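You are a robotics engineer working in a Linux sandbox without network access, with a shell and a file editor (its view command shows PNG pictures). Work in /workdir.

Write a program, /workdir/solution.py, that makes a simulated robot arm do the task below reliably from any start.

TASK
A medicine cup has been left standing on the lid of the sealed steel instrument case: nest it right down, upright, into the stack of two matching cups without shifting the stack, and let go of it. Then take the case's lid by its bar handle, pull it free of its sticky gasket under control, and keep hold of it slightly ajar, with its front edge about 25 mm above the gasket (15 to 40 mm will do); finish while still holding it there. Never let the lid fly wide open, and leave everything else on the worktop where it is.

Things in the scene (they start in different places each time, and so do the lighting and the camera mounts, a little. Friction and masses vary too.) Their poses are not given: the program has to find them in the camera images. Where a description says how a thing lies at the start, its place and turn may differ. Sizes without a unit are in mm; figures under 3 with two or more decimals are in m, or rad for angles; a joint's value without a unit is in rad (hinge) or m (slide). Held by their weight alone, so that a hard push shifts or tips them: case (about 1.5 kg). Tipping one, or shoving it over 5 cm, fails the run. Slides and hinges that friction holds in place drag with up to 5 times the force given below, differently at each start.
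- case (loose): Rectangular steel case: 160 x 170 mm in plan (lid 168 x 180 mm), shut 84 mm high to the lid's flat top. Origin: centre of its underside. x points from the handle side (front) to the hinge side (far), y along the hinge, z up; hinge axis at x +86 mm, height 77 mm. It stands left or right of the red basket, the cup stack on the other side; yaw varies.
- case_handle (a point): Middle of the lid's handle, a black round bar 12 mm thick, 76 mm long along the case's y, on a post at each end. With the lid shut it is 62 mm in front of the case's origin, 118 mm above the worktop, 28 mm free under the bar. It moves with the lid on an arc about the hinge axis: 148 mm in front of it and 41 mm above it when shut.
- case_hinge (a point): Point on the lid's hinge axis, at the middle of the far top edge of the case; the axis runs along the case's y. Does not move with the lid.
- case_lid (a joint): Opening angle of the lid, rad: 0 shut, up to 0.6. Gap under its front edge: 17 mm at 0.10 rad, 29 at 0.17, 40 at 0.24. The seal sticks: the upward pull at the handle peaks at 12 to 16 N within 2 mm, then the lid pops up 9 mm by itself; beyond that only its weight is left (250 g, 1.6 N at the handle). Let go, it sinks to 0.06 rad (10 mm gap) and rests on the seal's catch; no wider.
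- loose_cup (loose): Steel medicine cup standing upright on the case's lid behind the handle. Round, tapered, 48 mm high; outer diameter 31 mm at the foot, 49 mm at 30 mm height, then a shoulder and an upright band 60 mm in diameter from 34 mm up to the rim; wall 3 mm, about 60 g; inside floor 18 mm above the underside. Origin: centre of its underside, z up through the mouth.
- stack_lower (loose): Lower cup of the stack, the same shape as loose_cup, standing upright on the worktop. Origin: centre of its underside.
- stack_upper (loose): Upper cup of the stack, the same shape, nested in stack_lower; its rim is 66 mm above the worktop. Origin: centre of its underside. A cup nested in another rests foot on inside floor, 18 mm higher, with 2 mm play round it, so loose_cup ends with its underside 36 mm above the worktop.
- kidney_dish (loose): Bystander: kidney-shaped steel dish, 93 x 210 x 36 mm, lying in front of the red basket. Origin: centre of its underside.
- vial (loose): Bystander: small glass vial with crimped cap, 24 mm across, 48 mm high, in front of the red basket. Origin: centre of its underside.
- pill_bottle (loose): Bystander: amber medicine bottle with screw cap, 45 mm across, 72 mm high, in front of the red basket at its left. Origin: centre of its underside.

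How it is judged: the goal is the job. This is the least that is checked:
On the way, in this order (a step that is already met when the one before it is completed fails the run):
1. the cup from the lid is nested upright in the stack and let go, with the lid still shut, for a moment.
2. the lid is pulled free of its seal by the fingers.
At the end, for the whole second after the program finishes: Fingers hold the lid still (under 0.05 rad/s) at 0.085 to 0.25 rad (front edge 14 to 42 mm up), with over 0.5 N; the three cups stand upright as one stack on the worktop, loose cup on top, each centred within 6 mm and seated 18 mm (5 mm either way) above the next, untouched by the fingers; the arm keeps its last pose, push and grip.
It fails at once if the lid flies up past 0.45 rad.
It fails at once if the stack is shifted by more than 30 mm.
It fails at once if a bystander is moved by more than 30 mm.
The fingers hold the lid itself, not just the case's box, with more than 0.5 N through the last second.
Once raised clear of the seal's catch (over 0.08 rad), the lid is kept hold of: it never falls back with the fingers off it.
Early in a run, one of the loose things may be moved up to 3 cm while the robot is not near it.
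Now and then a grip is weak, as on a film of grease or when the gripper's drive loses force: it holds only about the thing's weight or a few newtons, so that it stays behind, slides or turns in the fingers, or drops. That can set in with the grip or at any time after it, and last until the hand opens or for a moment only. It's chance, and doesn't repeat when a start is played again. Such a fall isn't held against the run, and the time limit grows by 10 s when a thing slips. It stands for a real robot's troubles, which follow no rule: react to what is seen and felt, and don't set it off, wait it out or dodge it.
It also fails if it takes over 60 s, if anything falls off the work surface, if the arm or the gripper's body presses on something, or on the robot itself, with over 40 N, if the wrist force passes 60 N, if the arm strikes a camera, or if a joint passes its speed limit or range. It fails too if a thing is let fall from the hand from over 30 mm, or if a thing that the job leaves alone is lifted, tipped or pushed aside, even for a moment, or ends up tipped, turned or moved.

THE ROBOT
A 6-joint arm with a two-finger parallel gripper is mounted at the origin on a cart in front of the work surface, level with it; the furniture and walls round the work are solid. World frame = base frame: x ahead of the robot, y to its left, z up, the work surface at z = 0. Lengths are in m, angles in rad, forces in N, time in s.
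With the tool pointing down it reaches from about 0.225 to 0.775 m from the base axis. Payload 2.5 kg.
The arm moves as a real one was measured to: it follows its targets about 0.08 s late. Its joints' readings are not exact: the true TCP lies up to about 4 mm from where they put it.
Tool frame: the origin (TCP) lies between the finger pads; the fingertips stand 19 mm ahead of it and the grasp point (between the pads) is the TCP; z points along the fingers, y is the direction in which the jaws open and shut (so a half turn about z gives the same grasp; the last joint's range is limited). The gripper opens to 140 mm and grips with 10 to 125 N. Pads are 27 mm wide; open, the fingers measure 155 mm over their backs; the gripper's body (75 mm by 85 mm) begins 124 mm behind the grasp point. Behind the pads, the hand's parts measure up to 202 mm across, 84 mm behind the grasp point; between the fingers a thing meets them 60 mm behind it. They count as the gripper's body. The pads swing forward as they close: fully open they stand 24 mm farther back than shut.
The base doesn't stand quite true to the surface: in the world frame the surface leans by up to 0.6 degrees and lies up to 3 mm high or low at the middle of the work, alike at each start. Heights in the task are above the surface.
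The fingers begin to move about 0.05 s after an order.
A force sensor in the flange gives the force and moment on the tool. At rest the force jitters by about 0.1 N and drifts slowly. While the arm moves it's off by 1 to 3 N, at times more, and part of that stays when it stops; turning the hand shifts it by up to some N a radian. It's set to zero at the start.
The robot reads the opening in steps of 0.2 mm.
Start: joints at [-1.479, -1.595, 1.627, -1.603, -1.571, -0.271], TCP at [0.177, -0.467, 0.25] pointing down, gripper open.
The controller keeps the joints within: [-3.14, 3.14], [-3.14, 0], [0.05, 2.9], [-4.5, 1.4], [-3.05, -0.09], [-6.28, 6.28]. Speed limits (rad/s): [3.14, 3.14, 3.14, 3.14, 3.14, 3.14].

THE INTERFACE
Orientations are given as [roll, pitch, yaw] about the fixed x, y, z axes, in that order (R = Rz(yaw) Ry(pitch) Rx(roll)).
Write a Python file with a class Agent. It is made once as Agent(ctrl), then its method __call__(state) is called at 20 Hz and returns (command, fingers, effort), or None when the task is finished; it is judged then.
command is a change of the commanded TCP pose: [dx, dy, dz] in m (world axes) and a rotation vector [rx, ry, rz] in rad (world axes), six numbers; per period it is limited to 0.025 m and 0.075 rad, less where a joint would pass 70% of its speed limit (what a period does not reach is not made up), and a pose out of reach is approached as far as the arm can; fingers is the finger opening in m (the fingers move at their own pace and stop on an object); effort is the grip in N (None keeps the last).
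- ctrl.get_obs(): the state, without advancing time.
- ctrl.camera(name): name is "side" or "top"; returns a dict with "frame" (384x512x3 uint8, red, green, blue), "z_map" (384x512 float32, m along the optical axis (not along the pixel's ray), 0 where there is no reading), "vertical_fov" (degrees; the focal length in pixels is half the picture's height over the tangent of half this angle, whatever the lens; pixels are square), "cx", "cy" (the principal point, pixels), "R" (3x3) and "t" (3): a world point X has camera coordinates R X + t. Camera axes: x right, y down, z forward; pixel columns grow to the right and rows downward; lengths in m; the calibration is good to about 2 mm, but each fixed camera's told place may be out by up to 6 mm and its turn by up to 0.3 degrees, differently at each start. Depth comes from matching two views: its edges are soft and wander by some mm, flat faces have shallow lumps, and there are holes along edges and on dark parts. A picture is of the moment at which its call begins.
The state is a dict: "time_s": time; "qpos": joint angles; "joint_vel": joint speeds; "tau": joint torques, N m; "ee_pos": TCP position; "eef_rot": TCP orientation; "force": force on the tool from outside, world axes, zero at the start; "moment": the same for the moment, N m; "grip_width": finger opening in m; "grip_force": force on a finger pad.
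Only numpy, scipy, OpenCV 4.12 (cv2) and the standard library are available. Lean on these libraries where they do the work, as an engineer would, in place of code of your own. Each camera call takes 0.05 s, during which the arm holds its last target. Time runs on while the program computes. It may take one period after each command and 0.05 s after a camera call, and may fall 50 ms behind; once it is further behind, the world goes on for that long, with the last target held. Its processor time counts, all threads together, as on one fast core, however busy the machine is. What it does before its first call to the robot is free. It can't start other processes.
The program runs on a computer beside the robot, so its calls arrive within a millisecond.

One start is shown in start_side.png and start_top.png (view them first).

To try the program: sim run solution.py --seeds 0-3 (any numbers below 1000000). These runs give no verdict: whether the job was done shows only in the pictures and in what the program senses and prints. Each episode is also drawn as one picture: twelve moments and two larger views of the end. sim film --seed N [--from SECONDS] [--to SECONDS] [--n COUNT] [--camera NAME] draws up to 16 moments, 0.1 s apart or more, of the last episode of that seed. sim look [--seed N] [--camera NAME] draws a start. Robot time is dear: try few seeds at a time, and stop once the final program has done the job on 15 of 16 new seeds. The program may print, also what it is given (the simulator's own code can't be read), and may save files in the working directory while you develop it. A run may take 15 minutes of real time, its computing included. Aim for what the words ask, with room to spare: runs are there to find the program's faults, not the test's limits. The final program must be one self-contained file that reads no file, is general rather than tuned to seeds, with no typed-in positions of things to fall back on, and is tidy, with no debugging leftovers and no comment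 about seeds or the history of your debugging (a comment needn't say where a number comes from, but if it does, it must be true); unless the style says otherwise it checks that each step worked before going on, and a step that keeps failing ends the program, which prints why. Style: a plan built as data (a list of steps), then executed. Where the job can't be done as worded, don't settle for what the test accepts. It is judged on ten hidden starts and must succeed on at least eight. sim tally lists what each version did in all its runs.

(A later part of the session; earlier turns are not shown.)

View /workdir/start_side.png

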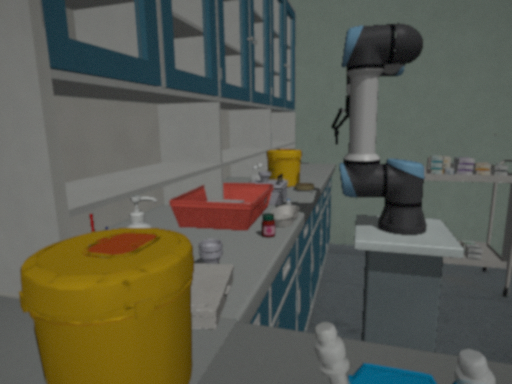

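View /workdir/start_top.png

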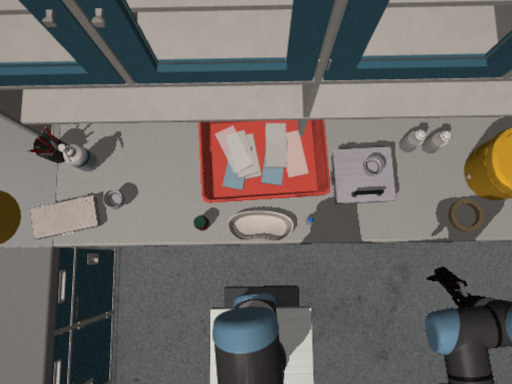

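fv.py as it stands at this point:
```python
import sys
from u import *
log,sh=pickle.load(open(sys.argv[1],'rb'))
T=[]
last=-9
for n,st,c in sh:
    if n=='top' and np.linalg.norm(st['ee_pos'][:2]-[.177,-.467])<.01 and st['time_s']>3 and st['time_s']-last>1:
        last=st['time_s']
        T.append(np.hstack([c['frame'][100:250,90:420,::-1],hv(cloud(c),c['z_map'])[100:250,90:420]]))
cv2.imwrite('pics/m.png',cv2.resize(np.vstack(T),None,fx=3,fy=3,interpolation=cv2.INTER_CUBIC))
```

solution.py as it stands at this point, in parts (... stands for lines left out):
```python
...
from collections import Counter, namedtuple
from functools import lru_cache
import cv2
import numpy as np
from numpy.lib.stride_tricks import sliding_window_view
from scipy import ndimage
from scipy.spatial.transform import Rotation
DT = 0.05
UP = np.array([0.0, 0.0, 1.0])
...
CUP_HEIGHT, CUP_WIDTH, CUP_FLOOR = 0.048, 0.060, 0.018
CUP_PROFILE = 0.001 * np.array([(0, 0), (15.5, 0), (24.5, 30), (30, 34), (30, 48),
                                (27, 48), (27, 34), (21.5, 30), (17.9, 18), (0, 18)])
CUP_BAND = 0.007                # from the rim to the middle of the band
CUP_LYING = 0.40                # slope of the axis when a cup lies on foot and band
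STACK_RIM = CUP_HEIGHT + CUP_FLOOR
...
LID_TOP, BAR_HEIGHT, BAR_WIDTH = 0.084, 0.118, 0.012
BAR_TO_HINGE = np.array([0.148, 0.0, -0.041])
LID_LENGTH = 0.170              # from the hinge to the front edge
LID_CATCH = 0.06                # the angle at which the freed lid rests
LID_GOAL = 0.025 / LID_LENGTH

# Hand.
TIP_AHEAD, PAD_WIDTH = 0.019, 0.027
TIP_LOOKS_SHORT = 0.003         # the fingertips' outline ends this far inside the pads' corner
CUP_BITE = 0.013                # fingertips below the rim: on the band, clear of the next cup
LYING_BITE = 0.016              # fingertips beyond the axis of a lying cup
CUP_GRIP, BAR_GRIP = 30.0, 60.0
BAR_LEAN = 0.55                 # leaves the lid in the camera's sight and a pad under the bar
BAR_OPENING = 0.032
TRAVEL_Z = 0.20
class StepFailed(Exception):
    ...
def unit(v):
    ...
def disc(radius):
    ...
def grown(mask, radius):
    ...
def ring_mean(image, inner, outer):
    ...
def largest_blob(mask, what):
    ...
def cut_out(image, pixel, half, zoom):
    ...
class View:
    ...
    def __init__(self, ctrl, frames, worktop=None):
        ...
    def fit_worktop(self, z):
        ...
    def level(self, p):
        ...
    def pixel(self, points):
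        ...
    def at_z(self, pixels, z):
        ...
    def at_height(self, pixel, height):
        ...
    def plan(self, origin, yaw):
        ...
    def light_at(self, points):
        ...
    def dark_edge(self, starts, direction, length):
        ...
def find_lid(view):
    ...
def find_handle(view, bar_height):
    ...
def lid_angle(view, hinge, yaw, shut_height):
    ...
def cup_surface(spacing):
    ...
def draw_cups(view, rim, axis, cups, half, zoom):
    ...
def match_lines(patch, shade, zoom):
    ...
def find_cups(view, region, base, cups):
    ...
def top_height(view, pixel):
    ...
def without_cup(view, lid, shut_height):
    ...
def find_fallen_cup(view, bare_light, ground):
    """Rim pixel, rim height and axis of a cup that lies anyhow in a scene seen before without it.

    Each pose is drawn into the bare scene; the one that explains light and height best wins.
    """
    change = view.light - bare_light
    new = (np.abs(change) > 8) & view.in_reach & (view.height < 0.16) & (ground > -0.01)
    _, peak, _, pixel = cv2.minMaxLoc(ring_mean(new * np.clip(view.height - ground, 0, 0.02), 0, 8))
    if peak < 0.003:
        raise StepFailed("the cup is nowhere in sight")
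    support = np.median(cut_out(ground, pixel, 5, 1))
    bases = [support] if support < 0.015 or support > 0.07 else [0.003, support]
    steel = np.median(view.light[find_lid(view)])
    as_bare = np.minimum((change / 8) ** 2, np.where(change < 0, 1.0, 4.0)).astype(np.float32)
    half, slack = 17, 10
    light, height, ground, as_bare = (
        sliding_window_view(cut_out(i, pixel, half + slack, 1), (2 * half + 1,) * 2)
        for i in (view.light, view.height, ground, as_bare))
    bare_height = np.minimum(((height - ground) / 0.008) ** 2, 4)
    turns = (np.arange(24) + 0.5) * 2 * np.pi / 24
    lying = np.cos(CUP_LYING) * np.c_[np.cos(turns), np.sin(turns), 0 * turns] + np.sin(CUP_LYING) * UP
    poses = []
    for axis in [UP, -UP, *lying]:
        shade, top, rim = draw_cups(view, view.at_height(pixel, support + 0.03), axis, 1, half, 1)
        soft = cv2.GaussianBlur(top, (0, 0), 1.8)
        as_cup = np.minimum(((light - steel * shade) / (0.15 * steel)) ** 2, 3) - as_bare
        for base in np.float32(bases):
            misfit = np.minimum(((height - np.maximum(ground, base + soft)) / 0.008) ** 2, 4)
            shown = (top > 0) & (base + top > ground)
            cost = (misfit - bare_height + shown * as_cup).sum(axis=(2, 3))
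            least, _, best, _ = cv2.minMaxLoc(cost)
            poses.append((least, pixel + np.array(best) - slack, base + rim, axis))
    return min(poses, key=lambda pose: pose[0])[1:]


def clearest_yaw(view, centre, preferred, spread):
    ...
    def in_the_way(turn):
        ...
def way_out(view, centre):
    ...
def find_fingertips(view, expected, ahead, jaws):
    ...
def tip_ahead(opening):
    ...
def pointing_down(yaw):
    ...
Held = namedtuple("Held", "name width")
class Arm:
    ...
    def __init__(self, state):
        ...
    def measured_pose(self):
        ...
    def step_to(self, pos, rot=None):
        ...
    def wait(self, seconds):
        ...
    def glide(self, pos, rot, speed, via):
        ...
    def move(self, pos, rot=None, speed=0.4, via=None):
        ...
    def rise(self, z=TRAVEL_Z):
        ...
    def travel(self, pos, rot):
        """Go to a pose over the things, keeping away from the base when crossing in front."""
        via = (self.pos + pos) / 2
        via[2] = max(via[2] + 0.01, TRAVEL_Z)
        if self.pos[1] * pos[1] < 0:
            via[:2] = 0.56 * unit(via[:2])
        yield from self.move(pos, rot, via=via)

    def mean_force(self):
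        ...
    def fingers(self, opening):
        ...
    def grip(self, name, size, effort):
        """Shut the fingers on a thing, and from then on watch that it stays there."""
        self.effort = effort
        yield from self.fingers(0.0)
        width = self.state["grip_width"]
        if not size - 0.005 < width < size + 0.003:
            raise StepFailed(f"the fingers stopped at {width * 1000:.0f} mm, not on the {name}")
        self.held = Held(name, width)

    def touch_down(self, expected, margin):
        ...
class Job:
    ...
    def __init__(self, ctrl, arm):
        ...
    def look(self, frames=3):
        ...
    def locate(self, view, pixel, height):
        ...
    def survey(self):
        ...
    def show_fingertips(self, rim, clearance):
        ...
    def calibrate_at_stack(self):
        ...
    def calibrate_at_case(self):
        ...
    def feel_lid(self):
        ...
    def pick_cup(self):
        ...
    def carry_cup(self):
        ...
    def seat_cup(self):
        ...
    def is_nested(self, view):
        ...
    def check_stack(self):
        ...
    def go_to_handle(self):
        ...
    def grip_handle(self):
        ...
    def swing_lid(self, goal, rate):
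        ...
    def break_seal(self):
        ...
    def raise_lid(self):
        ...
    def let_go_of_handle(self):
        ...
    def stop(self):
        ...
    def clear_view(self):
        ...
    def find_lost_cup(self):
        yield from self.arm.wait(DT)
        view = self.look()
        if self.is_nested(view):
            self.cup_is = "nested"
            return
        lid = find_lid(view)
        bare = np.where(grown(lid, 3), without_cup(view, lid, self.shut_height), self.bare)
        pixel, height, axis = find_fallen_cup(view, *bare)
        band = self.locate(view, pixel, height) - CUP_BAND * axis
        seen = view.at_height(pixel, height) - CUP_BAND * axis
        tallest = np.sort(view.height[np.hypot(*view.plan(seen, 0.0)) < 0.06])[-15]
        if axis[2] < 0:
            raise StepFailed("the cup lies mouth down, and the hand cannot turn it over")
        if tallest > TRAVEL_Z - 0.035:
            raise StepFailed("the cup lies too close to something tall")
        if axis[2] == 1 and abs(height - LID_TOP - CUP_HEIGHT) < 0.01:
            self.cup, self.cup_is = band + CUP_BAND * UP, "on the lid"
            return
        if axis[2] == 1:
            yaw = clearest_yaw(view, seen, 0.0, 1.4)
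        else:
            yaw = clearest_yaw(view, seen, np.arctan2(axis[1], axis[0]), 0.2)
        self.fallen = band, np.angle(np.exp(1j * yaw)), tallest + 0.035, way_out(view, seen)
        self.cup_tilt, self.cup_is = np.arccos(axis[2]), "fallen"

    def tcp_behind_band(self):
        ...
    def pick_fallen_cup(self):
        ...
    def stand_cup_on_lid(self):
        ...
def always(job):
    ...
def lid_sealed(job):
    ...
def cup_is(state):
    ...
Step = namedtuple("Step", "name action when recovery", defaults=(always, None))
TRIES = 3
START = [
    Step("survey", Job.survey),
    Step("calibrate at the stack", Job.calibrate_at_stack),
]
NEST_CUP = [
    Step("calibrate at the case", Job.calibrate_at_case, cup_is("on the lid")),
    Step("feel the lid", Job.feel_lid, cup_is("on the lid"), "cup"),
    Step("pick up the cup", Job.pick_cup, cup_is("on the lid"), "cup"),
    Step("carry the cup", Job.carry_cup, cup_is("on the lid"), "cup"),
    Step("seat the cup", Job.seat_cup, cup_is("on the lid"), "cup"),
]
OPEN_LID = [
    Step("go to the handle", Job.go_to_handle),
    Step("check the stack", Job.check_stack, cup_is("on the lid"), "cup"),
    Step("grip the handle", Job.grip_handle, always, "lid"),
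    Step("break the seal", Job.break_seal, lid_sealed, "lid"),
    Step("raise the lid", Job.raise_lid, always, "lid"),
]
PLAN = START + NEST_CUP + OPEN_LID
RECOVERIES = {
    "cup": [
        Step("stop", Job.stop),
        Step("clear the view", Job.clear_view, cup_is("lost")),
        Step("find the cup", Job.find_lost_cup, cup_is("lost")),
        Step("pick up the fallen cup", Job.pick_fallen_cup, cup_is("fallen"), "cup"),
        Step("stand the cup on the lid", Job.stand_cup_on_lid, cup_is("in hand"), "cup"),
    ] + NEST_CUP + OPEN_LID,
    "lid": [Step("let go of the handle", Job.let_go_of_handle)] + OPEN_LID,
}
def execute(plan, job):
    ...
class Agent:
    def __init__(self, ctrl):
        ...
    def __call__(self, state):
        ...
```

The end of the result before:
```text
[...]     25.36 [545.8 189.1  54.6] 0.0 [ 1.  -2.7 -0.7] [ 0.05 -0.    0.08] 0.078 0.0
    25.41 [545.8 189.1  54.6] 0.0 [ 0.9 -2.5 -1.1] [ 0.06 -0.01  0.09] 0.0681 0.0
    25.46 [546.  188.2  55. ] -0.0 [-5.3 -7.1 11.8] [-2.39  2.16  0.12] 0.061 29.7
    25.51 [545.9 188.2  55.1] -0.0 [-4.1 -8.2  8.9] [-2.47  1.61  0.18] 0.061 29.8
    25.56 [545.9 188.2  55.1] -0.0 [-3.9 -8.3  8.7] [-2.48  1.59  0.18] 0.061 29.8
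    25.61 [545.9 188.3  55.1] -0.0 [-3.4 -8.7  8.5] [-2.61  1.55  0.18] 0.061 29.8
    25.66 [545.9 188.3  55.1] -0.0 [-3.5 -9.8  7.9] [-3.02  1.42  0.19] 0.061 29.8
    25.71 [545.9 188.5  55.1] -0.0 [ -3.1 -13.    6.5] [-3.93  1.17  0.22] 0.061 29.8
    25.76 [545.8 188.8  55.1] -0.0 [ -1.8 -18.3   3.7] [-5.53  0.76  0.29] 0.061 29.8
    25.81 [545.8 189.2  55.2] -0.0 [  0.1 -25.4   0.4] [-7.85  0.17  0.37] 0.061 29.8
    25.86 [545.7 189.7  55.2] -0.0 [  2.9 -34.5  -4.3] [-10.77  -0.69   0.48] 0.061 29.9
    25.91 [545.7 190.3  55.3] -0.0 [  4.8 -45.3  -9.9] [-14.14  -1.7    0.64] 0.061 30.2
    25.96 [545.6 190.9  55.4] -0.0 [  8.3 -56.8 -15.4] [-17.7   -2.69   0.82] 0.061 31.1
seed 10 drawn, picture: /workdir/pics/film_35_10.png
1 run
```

```bash
cd /workdir; python3 - <<'E'
s=open('solution.py').read()
s=s.replace('''        if axis[2] == 1:
            yaw = clearest_yaw(view, seen, 0.0, 1.4)
        else:
            yaw = clearest_yaw(view, seen, np.arctan2(axis[1], axis[0]), 0.2)
        self.fallen = band, np.angle(np.exp(1j * yaw)), tallest + 0.035, way_out(view, seen)
''','''        slide = way_out(view, seen)
        if axis[2] < 1:
            yaw = clearest_yaw(view, seen, np.arctan2(axis[1], axis[0]), 0.2)
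        elif slide.any():
            yaw = np.arctan2(slide[1], slide[0])
        else:
            yaw = clearest_yaw(view, seen, 0.0, 1.4)
        self.fallen = band, np.angle(np.exp(1j * yaw)), tallest + 0.035, slide
''')
s=s.replace("size - 0.005 < width < size + 0.003","size - 0.005 < width < size + 0.0005")
open('solution.py','w').write(s)
E
mk(){ (cat solution.py dev_tail.py inj_tr.py; echo "DROP_AT=$1"; cat inj_drop.py) > devd.py; }; mk 0.12; sim run devd.py --seeds 10; awk 'length>100{print FILENAME": "FNR": "length}' solution.py; sed -n '/^class Job/,$p' solution.py
```

```text
seed 10: ran (60.73 s, 0.68 s of it while the program computed)
  peaks (forces smoothed over 0.04 s; joint_speed as a share of its limit): {'wrist_N': 9.29, 'joint_speed': 0.54}
  printed:
    INJECT [0.53808621 0.23351714 0.20348075]
    13.7 s, carry the cup: the cup slipped
    FALLEN [0.544 0.192 0.056] 0.051 [0. 0. 1.]
    25.2 s, pick up the fallen cup: something is in the fingers' way
    FALLEN [0.544 0.192 0.056] 0.051 [0. 0. 1.]
    /workdir/data/r_0.5162.pkl
seed 10 drawn, picture: /workdir/pics/film_36_10.png
1 run
solution.py: 301: 103
class Job:
    """The steps of the job, and what is known of the scene."""

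    def __init__(self, ctrl, arm):
        self.ctrl, self.arm = ctrl, arm
        self.home = arm.pos, arm.rot
        self.worktop = None
        self.shift = {}                 # the camera's error in plan, on each side of the basket
        self.lift = 0.0                 # the camera's error in height
        self.sightings = Counter()
        self.cup_is = "on the lid"      # or "in hand", "lost", "fallen", "nested"
        self.cup_tilt = 0.0             # of the cup in the hand, from the tool's axis
        self.hinge_seen = None
        self.angle, self.freed = 0.0, False

    def look(self, frames=3):
        return View(self.ctrl, frames, self.worktop)

    def locate(self, view, pixel, height):
        """The point at a pixel and a height above the worktop, in the arm's coordinates."""
        seen = view.at_height(pixel, height)
        left = np.interp(seen[1], [-0.25, 0.25], [0.0, 1.0])
        shift = left * self.shift[1] + (1 - left) * self.shift[-1]
        return view.at_z(pixel, seen[2] + self.lift) + shift

    def survey(self):
        view = self.look()
        self.worktop, self.eye = view.worktop, view.eye
        lid = find_lid(view)
        self.side = np.sign(view.y[lid].mean())
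        self.shut_height = np.median(view.height[lid & (np.abs(view.height - LID_TOP) < 0.01)])
        self.bare = without_cup(view, lid, self.shut_height)
        self.yaw = find_handle(view, BAR_HEIGHT)[1]
        self.cup = view.at_height(find_cups(view, lid, LID_TOP, 1), LID_TOP + CUP_HEIGHT)
        self.stack_side = view.in_reach & (view.y * self.side < 0)
        pixel = find_cups(view, self.stack_side, 0.0, 2)
        self.stack, self.stack_top = view.at_height(pixel, STACK_RIM), top_height(view, pixel)
        yield from self.arm.wait(DT)

    def show_fingertips(self, rim, clearance):
        """Lean the shut hand into view beside a cup, and measure the camera's error there."""
        arm, side = self.arm, np.sign(rim[1])
        # Each new try is against a different background.
        pos = rim + [-0.035 + 0.012 * (self.sightings[side] % 3), 0.04 * side, clearance]
        self.sightings[side] += 1
        # The camera lies in the fingers' mid-plane, so their outline is symmetric.
        ahead = unit(np.array([0.625, -0.16 * side, -0.765]))
        jaws = unit(np.cross(ahead, self.eye - pos))
        face = np.cross(jaws, ahead)
        arm.opening = 0.0
        yield from arm.travel(pos, Rotation.from_matrix(np.c_[face, jaws, ahead]))
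        errors = []
        for _ in range(2):
            view = self.look(1)
            tip = arm.state["ee_pos"] + TIP_AHEAD * ahead + PAD_WIDTH / 2 * face
            errors.append(tip - view.at_z(find_fingertips(view, tip, ahead, jaws), tip[2]))
            yield arm.step_to(arm.pos + [0.0015, 0.0015 * side, 0.0])
            yield from arm.wait(0.2)
        if np.linalg.norm(errors[0] - errors[1]) > 0.002:
            raise StepFailed("two sightings of the fingertips disagree")
        self.shift[side] = np.mean(errors, axis=0)

    def calibrate_at_stack(self):
        yield from self.show_fingertips(self.stack, 0.085)

    def calibrate_at_case(self):
        yield from self.show_fingertips(self.cup, 0.055)

    def feel_lid(self):
        """Find the cup afresh, and touch the lid on both sides of it to learn its height."""
        arm = self.arm
        view = self.look()
        pixel = find_cups(view, find_lid(view), LID_TOP, 1)
        rim = self.locate(view, pixel, LID_TOP + CUP_HEIGHT)
        arm.opening = 0.085
        yield from arm.move(rim + 0.045 * UP, pointing_down(self.yaw))
        expected = rim[2] - CUP_HEIGHT + tip_ahead(arm.opening)
        yield from arm.move(np.r_[rim[:2], expected + 0.022], speed=0.2)
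        z = yield from arm.touch_down(expected + 0.006, 0.026)
        if z is None:
            raise StepFailed("the lid was not felt")
        self.lift += z - expected
        self.cup = self.locate(view, pixel, LID_TOP + CUP_HEIGHT)

    def pick_cup(self):
        arm = self.arm
        yield from arm.move(self.cup + (tip_ahead(CUP_WIDTH) - CUP_BITE) * UP, speed=0.2)
        yield from arm.grip("cup", CUP_WIDTH, CUP_GRIP)
        self.cup_tilt = 0.0
        yield from arm.rise()
        if arm.state["grip_force"] < CUP_GRIP / 2:
            raise StepFailed("the grip is too weak to carry the cup")

    def carry_cup(self):
        """Find the stack afresh, and take the cup over it."""
        view = self.look()
        pixel = find_cups(view, self.stack_side, 0.0, 2)
        self.stack, self.stack_top = self.locate(view, pixel, STACK_RIM), top_height(view, pixel)
        near = np.hypot(*view.plan(self.stack, 0.0)) < 0.08
        self.bare = np.where(near, [view.light, view.height], self.bare)
        yaw = clearest_yaw(view, view.at_height(pixel, STACK_RIM), -self.side * np.pi / 2, 0.8)
        yield from self.arm.travel(np.r_[self.stack[:2], TRAVEL_Z - 0.03], pointing_down(yaw))

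    def seat_cup(self):
        """Lower the cup until it stands on the floor of the one below, and let go."""
        arm = self.arm
        seat = self.stack[2] + CUP_FLOOR + tip_ahead(CUP_WIDTH) - CUP_BITE
        yield from arm.move(np.r_[self.stack[:2], seat + 0.04], speed=0.2)
        # A weakly held cup gives way unfelt, so only an early touch is a fault here.
        z = yield from arm.touch_down(seat, 0.005)
        if z is not None and z > seat + CUP_BITE + 0.003:
            raise StepFailed("the cup did not go into the stack")
        yield from arm.fingers(0.076)
        yield from arm.rise(TRAVEL_Z - 0.02)

    def is_nested(self, view):
        """Is the stack one cup higher than it was, with a level rim on top?"""
        try:
            pixel = find_cups(view, self.stack_side, 0.0, 3)
        except StepFailed:
            return False
        if abs(top_height(view, pixel) - self.stack_top - CUP_FLOOR) > 0.006:
            return False
        off = np.hypot(*(self.locate(view, pixel, STACK_RIM + CUP_FLOOR) - self.stack)[:2])
        print(f"the cup is nested, {off * 1000:.1f} mm from where the stack's centre was")
        return True

    def check_stack(self):
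        if not self.is_nested(self.look()):
            raise StepFailed("the cup does not sit in the stack")
        self.cup_is = "nested"
        yield from self.arm.wait(DT)

    def go_to_handle(self):
        """Find the handle, and wait with the leaning hand above it."""
        view = self.look()
        if self.hinge_seen is not None:
            seen = lid_angle(view, self.hinge_seen, self.yaw, self.shut_height)
            self.freed = seen > LID_CATCH / 2
        self.angle = LID_CATCH if self.freed else 0.0
        hinge_to_bar = Rotation.from_euler("y", self.angle).apply(-BAR_TO_HINGE)
        height = BAR_HEIGHT + BAR_TO_HINGE[2] + hinge_to_bar[2]
        pixel, self.yaw = find_handle(view, height)
        case = Rotation.from_euler("z", self.yaw)
        self.bar = self.locate(view, pixel, height)
        self.hinge, self.axis = self.bar - case.apply(hinge_to_bar), case.apply([0.0, 1.0, 0.0])
        self.hinge_seen = view.at_height(pixel, height) - case.apply(hinge_to_bar)
        lean = Rotation.from_euler("y", self.angle - BAR_LEAN)
        rot = case * lean * pointing_down(-self.side * np.pi / 2)
        self.arm.opening = BAR_OPENING
        yield from self.arm.travel(self.bar - rot.apply(0.075 * UP), rot)

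    def grip_handle(self):
        arm = self.arm
        yield from arm.move(self.bar - arm.rot.apply(0.001 * UP), speed=0.15)
        self.unloaded = yield from arm.mean_force()
        yield from arm.grip("handle", BAR_WIDTH, BAR_GRIP)

    def swing_lid(self, goal, rate):
        """Turn the hand about the hinge; gives the upward pull felt in each period."""
        arm, pulls = self.arm, []
        steps = max(1, round(abs(goal - self.angle) / rate / DT))
        change = (goal - self.angle) / steps
        turn = Rotation.from_rotvec(change * self.axis)
        for _ in range(steps):
            yield arm.step_to(self.hinge + turn.apply(arm.pos - self.hinge), turn * arm.rot)
            self.angle += change
            force = arm.state["force"] - self.unloaded
            pulls.append(-force[2])
            if change > 0 and np.linalg.norm(force) > 30.0:
                raise StepFailed("the lid resists too much")
            if change < 0 and force[2] > 5.0:
                break
        return pulls

    def break_seal(self):
        """Pull slowly as far as the catch: the pull must peak and fall away."""
        pulls = yield from self.swing_lid(LID_CATCH + 0.005, 0.035)
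        if np.max(np.maximum.accumulate(pulls) - pulls) < 3.5:
            raise StepFailed("the seal has not let go")
        self.freed = True

    def raise_lid(self):
        yield from self.swing_lid(LID_GOAL, 0.1)
        yield from self.arm.wait(0.3)
        self.angle = lid_angle(self.look(), self.hinge_seen, self.yaw, self.shut_height)
        yield from self.arm.wait(DT)
        gap = f"{self.angle * LID_LENGTH * 1000:.0f} mm"
        if abs(self.angle - LID_GOAL) > 0.035:
            raise StepFailed(f"the lid has not followed the hand, the gap is {gap}")
        if self.arm.state["grip_force"] < 5.0:
            raise StepFailed("the grip is too weak to keep the lid up")
        print(f"the lid is held {gap} ajar")

    def let_go_of_handle(self):
        """Lower the lid on to its catch or its seal, let go, and draw back out of the view."""
        arm = self.arm
        arm.held = None
        rest = LID_CATCH if self.freed else 0.0
        if arm.state["grip_width"] > BAR_WIDTH / 3 and self.angle > rest:
            yield from self.swing_lid(rest, 0.08)
            yield from arm.wait(0.15)
        yield from arm.fingers(BAR_OPENING)
        yield from arm.move(arm.pos - arm.rot.apply(0.06 * UP), speed=0.2)
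        yield from arm.move(arm.pos + Rotation.from_euler("z", self.yaw).apply([-0.05, 0.0, 0.03]))

    def stop(self):
        """Come to rest, and feel whether the cup is still between the fingers."""
        arm = self.arm
        held, arm.held = arm.held, None
        yield from arm.wait(0.3)
        arm.pos, arm.rot = arm.measured_pose()
        if held and arm.state["grip_width"] > CUP_WIDTH / 2:
            arm.held = Held("cup", arm.state["grip_width"])
        self.cup_is = "in hand" if arm.held else "lost"

    def clear_view(self):
        arm = self.arm
        if arm.opening == 0.0:
            yield from arm.fingers(arm.state["grip_width"] + 0.015)
        yield from arm.rise()
        if arm.rot.apply([1.0, 0.0, 0.0])[0] < -0.3:
            yield from arm.move(arm.pos, pointing_down(0.0))
        yield from arm.travel(*self.home)

    def find_lost_cup(self):
        yield from self.arm.wait(DT)
        view = self.look()
        if self.is_nested(view):
            self.cup_is = "nested"
            return
        lid = find_lid(view)
        bare = np.where(grown(lid, 3), without_cup(view, lid, self.shut_height), self.bare)
        pixel, height, axis = find_fallen_cup(view, *bare)
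        band = self.locate(view, pixel, height) - CUP_BAND * axis
        seen = view.at_height(pixel, height) - CUP_BAND * axis
        tallest = np.sort(view.height[np.hypot(*view.plan(seen, 0.0)) < 0.06])[-15]
        if axis[2] < 0:
            raise StepFailed("the cup lies mouth down, and the hand cannot turn it over")
        if tallest > TRAVEL_Z - 0.035:
            raise StepFailed("the cup lies too close to something tall")
        if axis[2] == 1 and abs(height - LID_TOP - CUP_HEIGHT) < 0.01:
            self.cup, self.cup_is = band + CUP_BAND * UP, "on the lid"
            return
        slide = way_out(view, seen)
        if axis[2] < 1:
            yaw = clearest_yaw(view, seen, np.arctan2(axis[1], axis[0]), 0.2)
        elif slide.any():
            yaw = np.arctan2(slide[1], slide[0])
        else:
            yaw = clearest_yaw(view, seen, 0.0, 1.4)
        self.fallen = band, np.angle(np.exp(1j * yaw)), tallest + 0.035, slide
        self.cup_tilt, self.cup_is = np.arccos(axis[2]), "fallen"

    def tcp_behind_band(self):
        return tip_ahead(CUP_WIDTH) - (LYING_BITE if self.cup_tilt else CUP_BITE - CUP_BAND)

    def pick_fallen_cup(self):
        """Grip it from above across its band, the tool's x towards its mouth."""
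        arm = self.arm
        band, yaw, free_z, slide = self.fallen
        above = np.r_[band[:2], TRAVEL_Z]
        # By way of this turn, so that the last joint does not wind up.
        part_way = pointing_down(np.clip(yaw, -1.5, 1.5))
        arm.opening = 0.078
        yield from arm.travel(above, part_way)
        if abs(yaw) > 1.5:
            yield from arm.move(above, pointing_down(yaw))
        yield from arm.move(np.r_[band[:2], free_z])
        depth = band[2] + self.tcp_behind_band()
        # The pads swing down as they shut, so they must not shut where they have touched.
        if (yield from arm.touch_down(depth - 0.007, 0.0)) is not None:
            raise StepFailed("something is in the fingers' way")
        yield from arm.move(np.r_[band[:2], depth])
        yield from arm.grip("cup", CUP_WIDTH, CUP_GRIP)
        if slide.any():
            yield from arm.move(arm.pos + slide + 0.005 * UP, speed=0.05)
        yield from arm.rise()
        if abs(yaw) > 1.5:
            yield from arm.move(arm.pos, part_way)
        self.cup_is = "in hand"

    def stand_cup_on_lid(self):
        """Lean the hand until the cup is nearly upright, and set it down where it first stood."""
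        arm = self.arm
        rot = Rotation.from_euler("y", -0.9 * self.cup_tilt) * pointing_down(0.0)
        pos = self.cup - CUP_BAND * UP - rot.apply(self.tcp_behind_band() * UP)
        yield from arm.rise()
        yield from arm.travel(np.r_[pos[:2], TRAVEL_Z], rot)
        yield from arm.move(pos + 0.022 * UP, speed=0.2)
        yield from arm.touch_down(pos[2], 0.012 if self.cup_tilt else 0.004)
        yield from arm.fingers(0.085)
        yield from arm.rise()
        self.cup_is = "on the lid"


# ------------------------------------------------------------------------------------ plan

def always(job):
    return True


def lid_sealed(job):
    return not job.freed


def cup_is(state):
    return lambda job: job.cup_is == state


# A step runs if `when` holds. If it fails, its recovery takes over, or else it is tried again.
Step = namedtuple("Step", "name action when recovery", defaults=(always, None))
TRIES = 3

START = [
    Step("survey", Job.survey),
    Step("calibrate at the stack", Job.calibrate_at_stack),
]
NEST_CUP = [
    Step("calibrate at the case", Job.calibrate_at_case, cup_is("on the lid")),
    Step("feel the lid", Job.feel_lid, cup_is("on the lid"), "cup"),
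    Step("pick up the cup", Job.pick_cup, cup_is("on the lid"), "cup"),
    Step("carry the cup", Job.carry_cup, cup_is("on the lid"), "cup"),
    Step("seat the cup", Job.seat_cup, cup_is("on the lid"), "cup"),
]
OPEN_LID = [
    Step("go to the handle", Job.go_to_handle),
    Step("check the stack", Job.check_stack, cup_is("on the lid"), "cup"),
    Step("grip the handle", Job.grip_handle, always, "lid"),
    Step("break the seal", Job.break_seal, lid_sealed, "lid"),
    Step("raise the lid", Job.raise_lid, always, "lid"),
]
PLAN = START + NEST_CUP + OPEN_LID

RECOVERIES = {
    "cup": [
        Step("stop", Job.stop),
        Step("clear the view", Job.clear_view, cup_is("lost")),
        Step("find the cup", Job.find_lost_cup, cup_is("lost")),
        Step("pick up the fallen cup", Job.pick_fallen_cup, cup_is("fallen"), "cup"),
        Step("stand the cup on the lid", Job.stand_cup_on_lid, cup_is("in hand"), "cup"),
    ] + NEST_CUP + OPEN_LID,
    "lid": [Step("let go of the handle", Job.let_go_of_handle)] + OPEN_LID,
}


def execute(plan, job):
    """Run the steps in order; a step that keeps failing ends the program."""
    steps, failures = list(plan), Counter()
    while steps:
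        step = steps[0]
        try:
            if step.when(job):
                yield from step.action(job)
            steps.pop(0)
        except StepFailed as why:
            print(f"{job.arm.state['time_s']:.1f} s, {step.name}: {why}")
            failures[step.name] += 1
            if failures[step.name] == TRIES:
                print(f"giving up: '{step.name}' failed {TRIES} times")
                return
            if step.recovery:
                steps = list(RECOVERIES[step.recovery])
    print("done")


class Agent:
    def __init__(self, ctrl):
        self.ctrl = ctrl
        self.arm = self.commands = None

    def __call__(self, state):
        if self.arm is None:
            self.arm = Arm(state)
            self.commands = execute(PLAN, Job(self.ctrl, self.arm))
        self.arm.state = state
        command = next(self.commands, None)
        return None if command is None else (command, self.arm.opening, self.arm.effort)
```

```bash
cd /workdir; python3 - <<'E'
s=open('solution.py').read()
def rep(a,b):
    global s
    assert s.count(a)==1,a
    s=s.replace(a,b)
rep("[-0.25, 0.25], [0.0, 1.0]","[-0.2, 0.2], [0.0, 1.0]")
rep("via[2] = max(via[2] + 0.01, TRAVEL_Z)","via[2] = max(via[2], TRAVEL_Z)")
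rep("self.show_fingertips(self.cup, 0.055)","self.show_fingertips(self.cup, 0.062)")
rep("rim + 0.045 * UP, pointing_down(self.yaw)","rim + 0.055 * UP, pointing_down(self.yaw)")
rep("expected + 0.022], speed=0.2)","expected + 0.025], speed=0.2)")
rep("arm.touch_down(expected + 0.006, 0.026)","arm.touch_down(expected + 0.006, 0.028)")
rep("# the fingertips' outline ends this far inside the pads' corner","# from the fingertips' outline to the pads' nominal corner")
rep('''    lying = np.cos(CUP_LYING) * np.c_[np.cos(turns), np.sin(turns), 0 * turns] + np.sin(CUP_LYING) * UP
''','''    level = np.c_[np.cos(turns), np.sin(turns), 0 * turns]
    lying = np.cos(CUP_LYING) * level + np.sin(CUP_LYING) * UP
''')
rep('''    def survey(self):
''','''    def survey(self):
        """Find the case, the cup and the stack while the arm is out of the view."""
''')
rep('''    def pick_cup(self):
''','''    def pick_cup(self):
        """Grip the top of the band, lift, and feel that the grip is firm."""
''')
rep('''    def raise_lid(self):
''','''    def raise_lid(self):
        """Swing the lid to the gap asked for, and see that it is there."""
''')
rep('''    def find_lost_cup(self):
''','''    def find_lost_cup(self):
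        """See where the cup has ended up and, if it has fallen, how to grip it."""
''')
rep('''        if arm.rot.apply([1.0, 0.0, 0.0])[0] < -0.3:
''','''        # Undo a large turn the way it was made, so that the last joint does not wind up.
        if arm.rot.apply([1.0, 0.0, 0.0])[0] < -0.3:
''')
rep('''    bases = [support] if''','''    # On the worktop or the lid the cup lies on top; among the basket's contents it may sink in.
    bases = [support] if''')
open('solution.py','w').write(s)
E
awk 'length>100{print FILENAME": "FNR": "length}' solution.py; grep -n -i "dbg\|seed\|global" solution.py; md5sum solution.py; sim run solution.py --seeds 100-103
```

```text
c56824ba62d9b10fbcaae72ffae1d928  solution.py
seed 100: ran (27.9 s, 0.05 s of it while the program computed)
  peaks (forces smoothed over 0.04 s; joint_speed as a share of its limit): {'wrist_N': 11.59, 'joint_speed': 0.64}
  printed:
    the cup is nested, 0.9 mm from where the stack's centre was
    the lid is held 25 mm ajar
    done
seed 101: ran (29.27 s, 0.12 s of it while the program computed)
  peaks (forces smoothed over 0.04 s; joint_speed as a share of its limit): {'wrist_N': 9.35, 'joint_speed': 0.55}
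  printed:
    the cup is nested, 0.8 mm from where the stack's centre was
    the lid is held 22 mm ajar
    done
seed 102: ran (28.36 s, 0.06 s of it while the program computed)
  peaks (forces smoothed over 0.04 s; joint_speed as a share of its limit): {'wrist_N': 6.58, 'joint_speed': 0.54}
  printed:
    the cup is nested, 0.1 mm from where the stack's centre was
    the lid is held 26 mm ajar
    done
seed 103: ran (27.87 s, 0.07 s of it while the program computed)
  peaks (forces smoothed over 0.04 s; joint_speed as a share of its limit): {'wrist_N': 10.94, 'joint_speed': 0.58}
  printed:
    the cup is nested, 0.7 mm from where the stack's centre was
    the lid is held 26 mm ajar
    done
seed 100 drawn, picture: /workdir/pics/film_40_100.png
seed 101 drawn, picture: /workdir/pics/film_40_101.png
seed 102 drawn, picture: /workdir/pics/film_40_102.png
seed 103 drawn, picture: /workdir/pics/film_40_103.png
4 run
```

View /workdir/pics/film_40_101.png

```bash
cd /workdir; sim run solution.py --seeds 104-107
```

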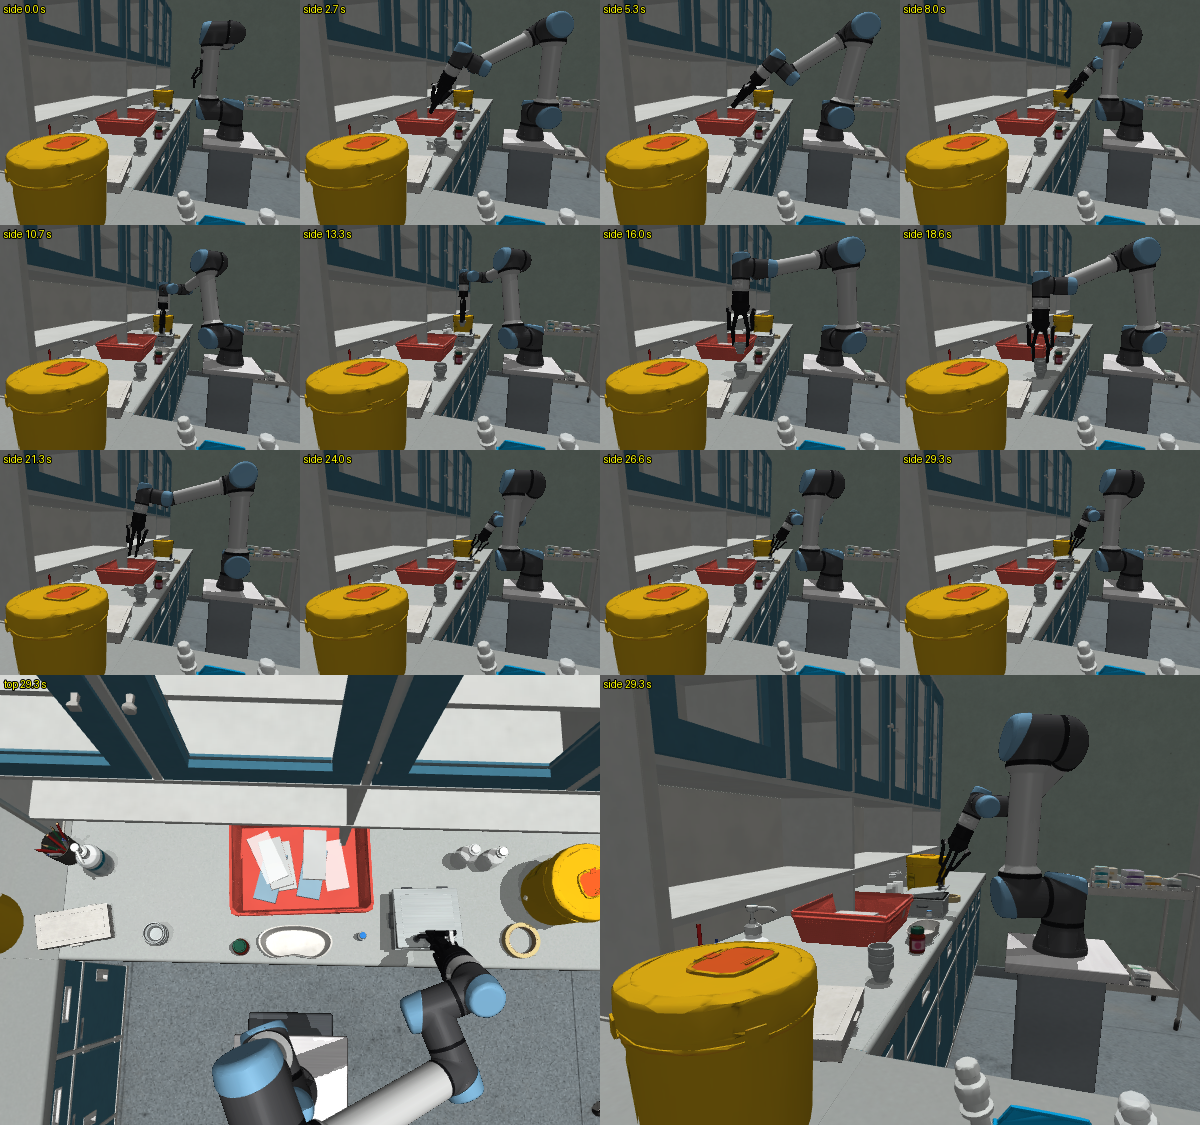

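```text
seed 104: ran (28.96 s, 0.06 s of it while the program computed)
  peaks (forces smoothed over 0.04 s; joint_speed as a share of its limit): {'wrist_N': 9.26, 'joint_speed': 0.57}
  printed:
    the cup is nested, 1.7 mm from where the stack's centre was
    the lid is held 24 mm ajar
    done
seed 105: ran (41.82 s, 0.22 s of it while the program computed)
  peaks (forces smoothed over 0.04 s; joint_speed as a share of its limit): {'wrist_N': 7.04, 'joint_speed': 0.57}
  printed:
    12.1 s, pick up the cup: the cup slipped
    the cup is nested, 0.7 mm from where the stack's centre was
    the lid is held 23 mm ajar
    done
seed 106: ran (28.4 s, 0.05 s of it while the program computed)
  peaks (forces smoothed over 0.04 s; joint_speed as a share of its limit): {'wrist_N': 10.25, 'joint_speed': 0.61}
  printed:
    the cup is nested, 0.9 mm from where the stack's centre was
    the lid is held 23 mm ajar
    done
seed 107: ran (42.43 s, 0.23 s of it while the program computed)
  peaks (forces smoothed over 0.04 s; joint_speed as a share of its limit): {'wrist_N': 10.76, 'joint_speed': 0.54}
  printed:
    11.8 s, pick up the cup: the cup slipped
    the cup is nested, 2.2 mm from where the stack's centre was
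    the lid is held 26 mm ajar
    done
seed 104 drawn, picture: /workdir/pics/film_44_104.png
seed 105 drawn, picture: /workdir/pics/film_44_105.png
seed 106 drawn, picture: /workdir/pics/film_44_106.png
seed 107 drawn, picture: /workdir/pics/film_44_107.png
4 run
```

```bash
cd /workdir; sim run solution.py --seeds 108-111 | grep -v drawn; sim run solution.py --seeds 112-115 | grep -v drawn; sim tally | tail -4
```

```text
seed 108: ran (28.45 s)
  peaks (forces smoothed over 0.04 s; joint_speed as a share of its limit): {'wrist_N': 8.8, 'joint_speed': 0.54}
  printed:
    the cup is nested, 1.8 mm from where the stack's centre was
    the lid is held 24 mm ajar
    done
seed 109: ran (29.55 s, 0.05 s of it while the program computed)
  peaks (forces smoothed over 0.04 s; joint_speed as a share of its limit): {'wrist_N': 11.27, 'joint_speed': 0.53}
  printed:
    the cup is nested, 1.7 mm from where the stack's centre was
    the lid is held 27 mm ajar
    done
seed 110: ran (28.46 s, 0.06 s of it while the program computed)
  peaks (forces smoothed over 0.04 s; joint_speed as a share of its limit): {'wrist_N': 11.4, 'joint_speed': 0.57}
  printed:
    the cup is nested, 1.0 mm from where the stack's centre was
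    the lid is held 24 mm ajar
    done
seed 111: ran (40.5 s, 0.05 s of it while the program computed)
  peaks (forces smoothed over 0.04 s; joint_speed as a share of its limit): {'wrist_N': 8.27, 'joint_speed': 0.53}
  printed:
    12.0 s, pick up the cup: the grip is too weak to carry the cup
    the cup is nested, 2.1 mm from where the stack's centre was
    the lid is held 26 mm ajar
    done
4 run
seed 112: ran (27.41 s, 0.06 s of it while the program computed)
  peaks (forces smoothed over 0.04 s; joint_speed as a share of its limit): {'wrist_N': 11.13, 'joint_speed': 0.64}
  printed:
    the cup is nested, 1.3 mm from where the stack's centre was
    the lid is held 26 mm ajar
    done
seed 113: ran (27.5 s)
  peaks (forces smoothed over 0.04 s; joint_speed as a share of its limit): {'wrist_N': 10.85, 'joint_speed': 0.6}
  printed:
    the cup is nested, 1.3 mm from where the stack's centre was
    the lid is held 25 mm ajar
    done
seed 114: ran (28.82 s, 0.07 s of it while the program computed)
  peaks (forces smoothed over 0.04 s; joint_speed as a share of its limit): {'wrist_N': 9.69, 'joint_speed': 0.58}
  printed:
    the cup is nested, 0.1 mm from where the stack's centre was
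    the lid is held 25 mm ajar
    done
seed 115: ran (29.3 s, 0.1 s of it while the program computed)
  peaks (forces smoothed over 0.04 s; joint_speed as a share of its limit): {'wrist_N': 9.51, 'joint_speed': 0.54}
  printed:
    the cup is nested, 0.3 mm from where the stack's centre was
    the lid is held 24 mm ajar
    done
4 run
version 19, deve.py: 1 runs, on seeds 10; peak wrist force 9 N, highest fall 0 mm, largest shift of a thing to be left alone 0 mm
version 20, deve.py: 1 runs, on seeds 10; peak wrist force 61 N, highest fall 69 mm, largest shift of a thing to be left alone 0 mm
version 21, devd.py: 1 runs, on seeds 10; peak wrist force 9 N, highest fall 60 mm, largest shift of a thing to be left alone 0 mm
version 22, solution.py as it stands: 16 runs, on seeds 100-115; peak wrist force 12 N, highest fall 5 mm, largest shift of a thing to be left alone 0 mm
```

```bash
cd /workdir; python3 -c "
import cv2,glob,numpy as np
T=[]
for s in range(100,116):
  im=cv2.imread(glob.glob('pics/film_*_%d.png'%s)[0]);t=cv2.resize(im[840:1000,770:990],None,fx=2.2,fy=2.2,interpolation=cv2.INTER_CUBIC);cv2.putText(t,str(s),(5,25),0,.8,(0,255,255),2);T.append(t)
cv2.imwrite('pics/m.png',np.vstack([np.hstack(T[i:i+4]) for i in range(0,16,4)]))"; md5sum solution.py; sim tally; mkdir -p dev && mv dev*.py inj_*.py part_*.py ex1.py grab.py ev.py fv.py k*.py p0.py p1.py t1.py t2.py u.py data dev/; ls
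```

View /workdir/pics/m.png

```text
c56824ba62d9b10fbcaae72ffae1d928  solution.py
versions 1-10: 25 runs
version 11, devd.py: 1 runs, on seeds 12; peak wrist force 12 N, highest fall 104 mm, largest shift of a thing to be left alone 0 mm
version 12, devd.py: 1 runs, on seeds 10; peak wrist force 44 N, highest fall 60 mm, largest shift of a thing to be left alone 0 mm
version 13, devd.py: 1 runs, on seeds 12; peak wrist force 16 N, highest fall 116 mm, largest shift of a thing to be left alone 0 mm
version 14, devd.py: 1 runs, on seeds 10; peak wrist force 61 N, highest fall 60 mm, largest shift of a thing to be left alone 0 mm
version 15, devd.py: 1 runs, on seeds 12; peak wrist force 8 N, highest fall 116 mm, largest shift of a thing to be left alone 0 mm
version 16, devl.py: 1 runs, on seeds 13; peak wrist force 13 N, highest fall 0 mm, largest shift of a thing to be left alone 0 mm
version 17, devd.py: 1 runs, on seeds 10; peak wrist force 61 N, highest fall 68 mm, largest shift of a thing to be left alone 0 mm
version 18, devl.py: 1 runs, on seeds 14; peak wrist force 12 N, highest fall 8 mm, largest shift of a thing to be left alone 0 mm
version 19, deve.py: 1 runs, on seeds 10; peak wrist force 9 N, highest fall 0 mm, largest shift of a thing to be left alone 0 mm
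version 20, deve.py: 1 runs, on seeds 10; peak wrist force 61 N, highest fall 69 mm, largest shift of a thing to be left alone 0 mm
version 21, devd.py: 1 runs, on seeds 10; peak wrist force 9 N, highest fall 60 mm, largest shift of a thing to be left alone 0 mm
version 22, solution.py as it stands: 16 runs, on seeds 100-115; peak wrist force 12 N, highest fall 5 mm, largest shift of a thing to be left alone 0 mm
dev
pics
solution.py
start_side.png
start_top.png
```

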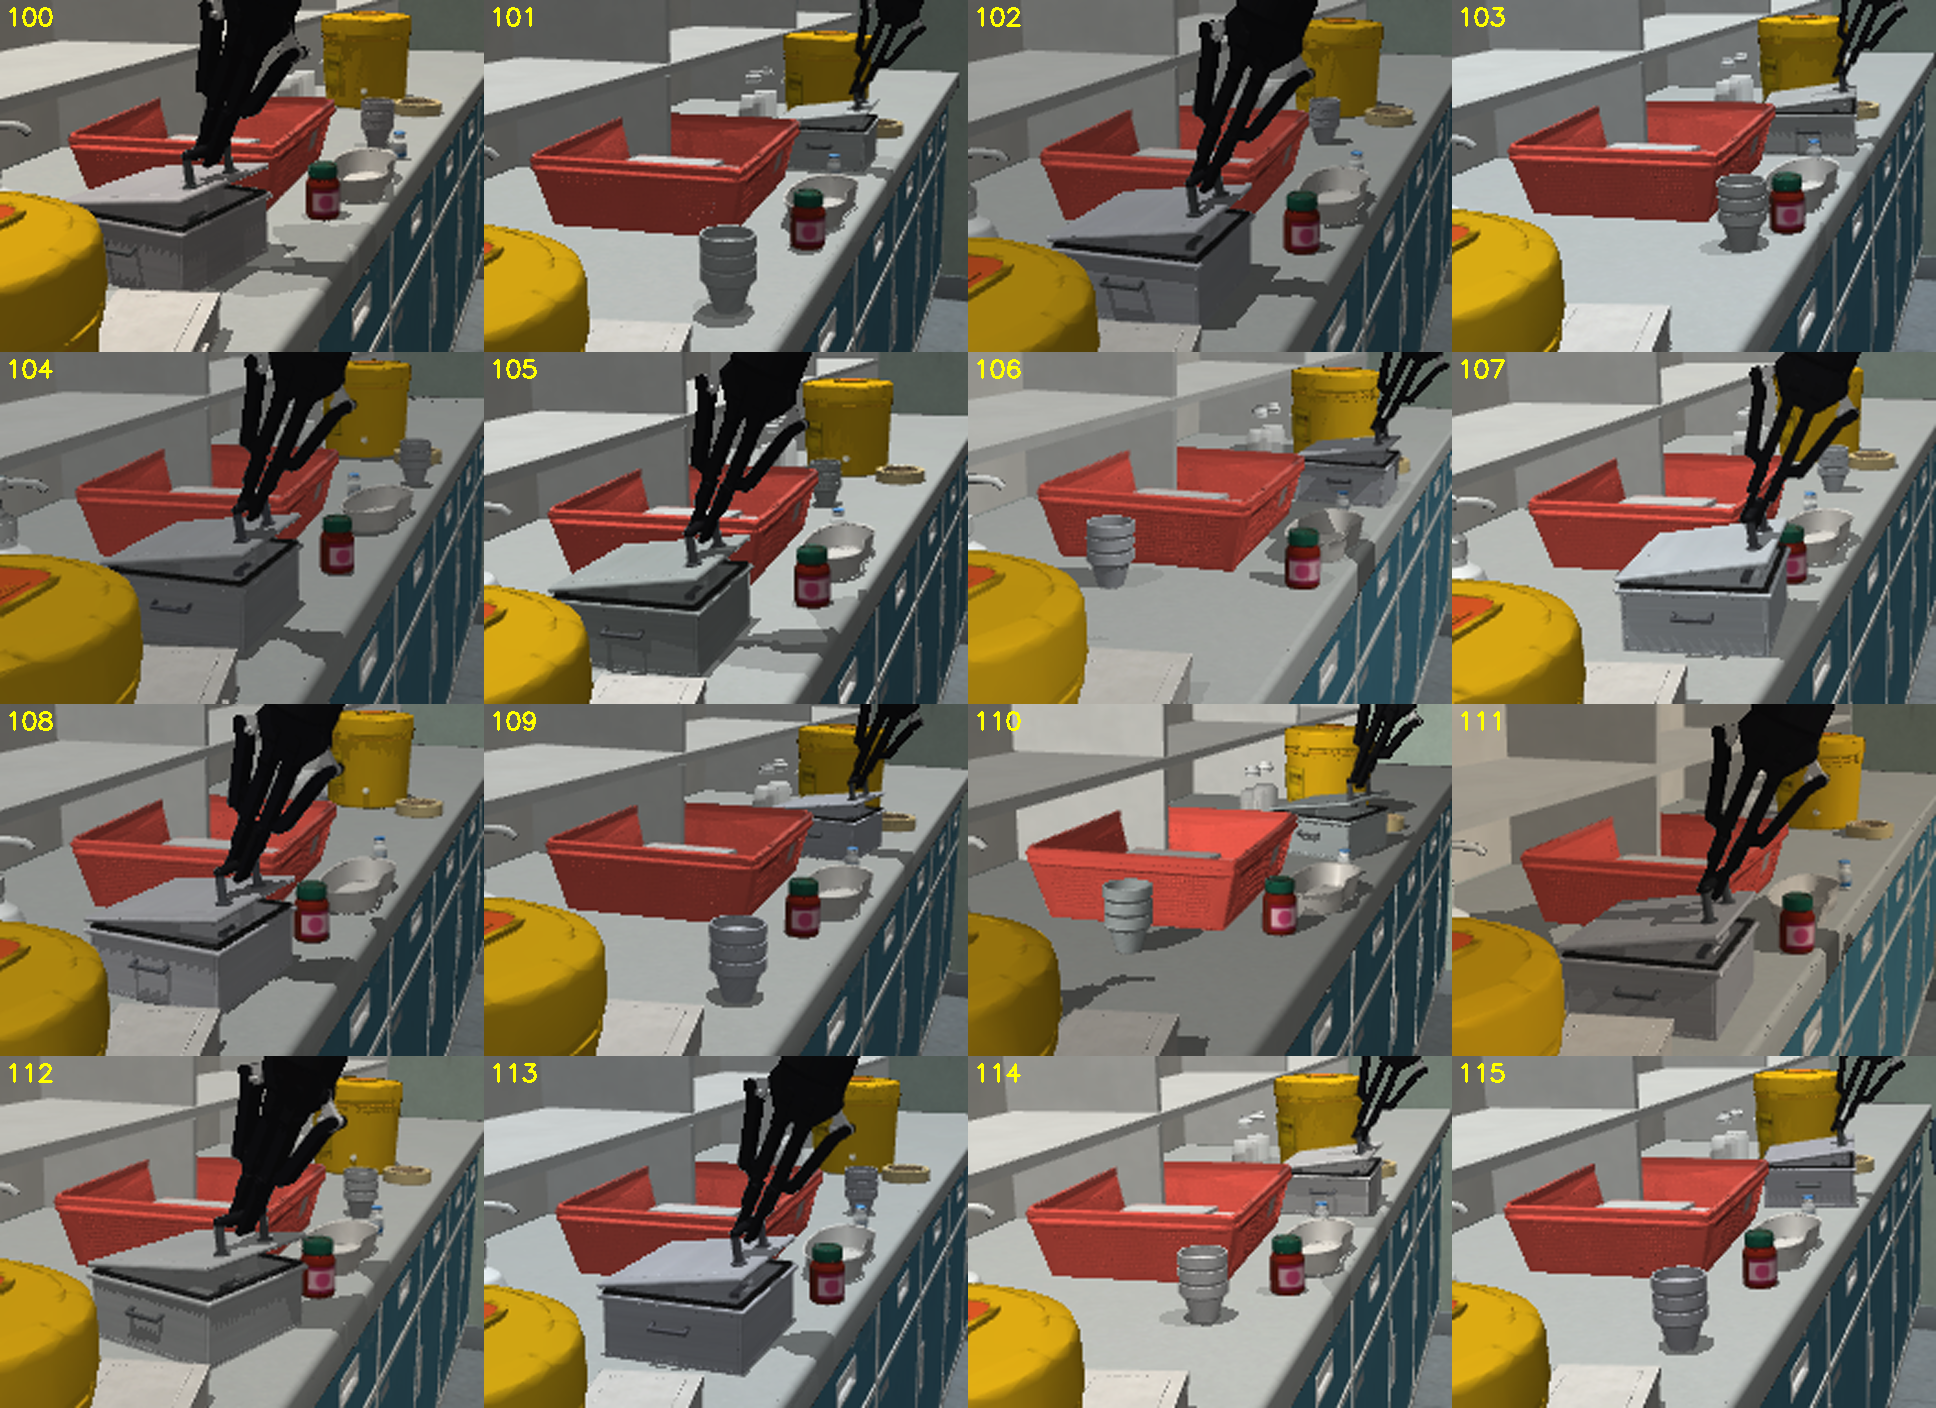

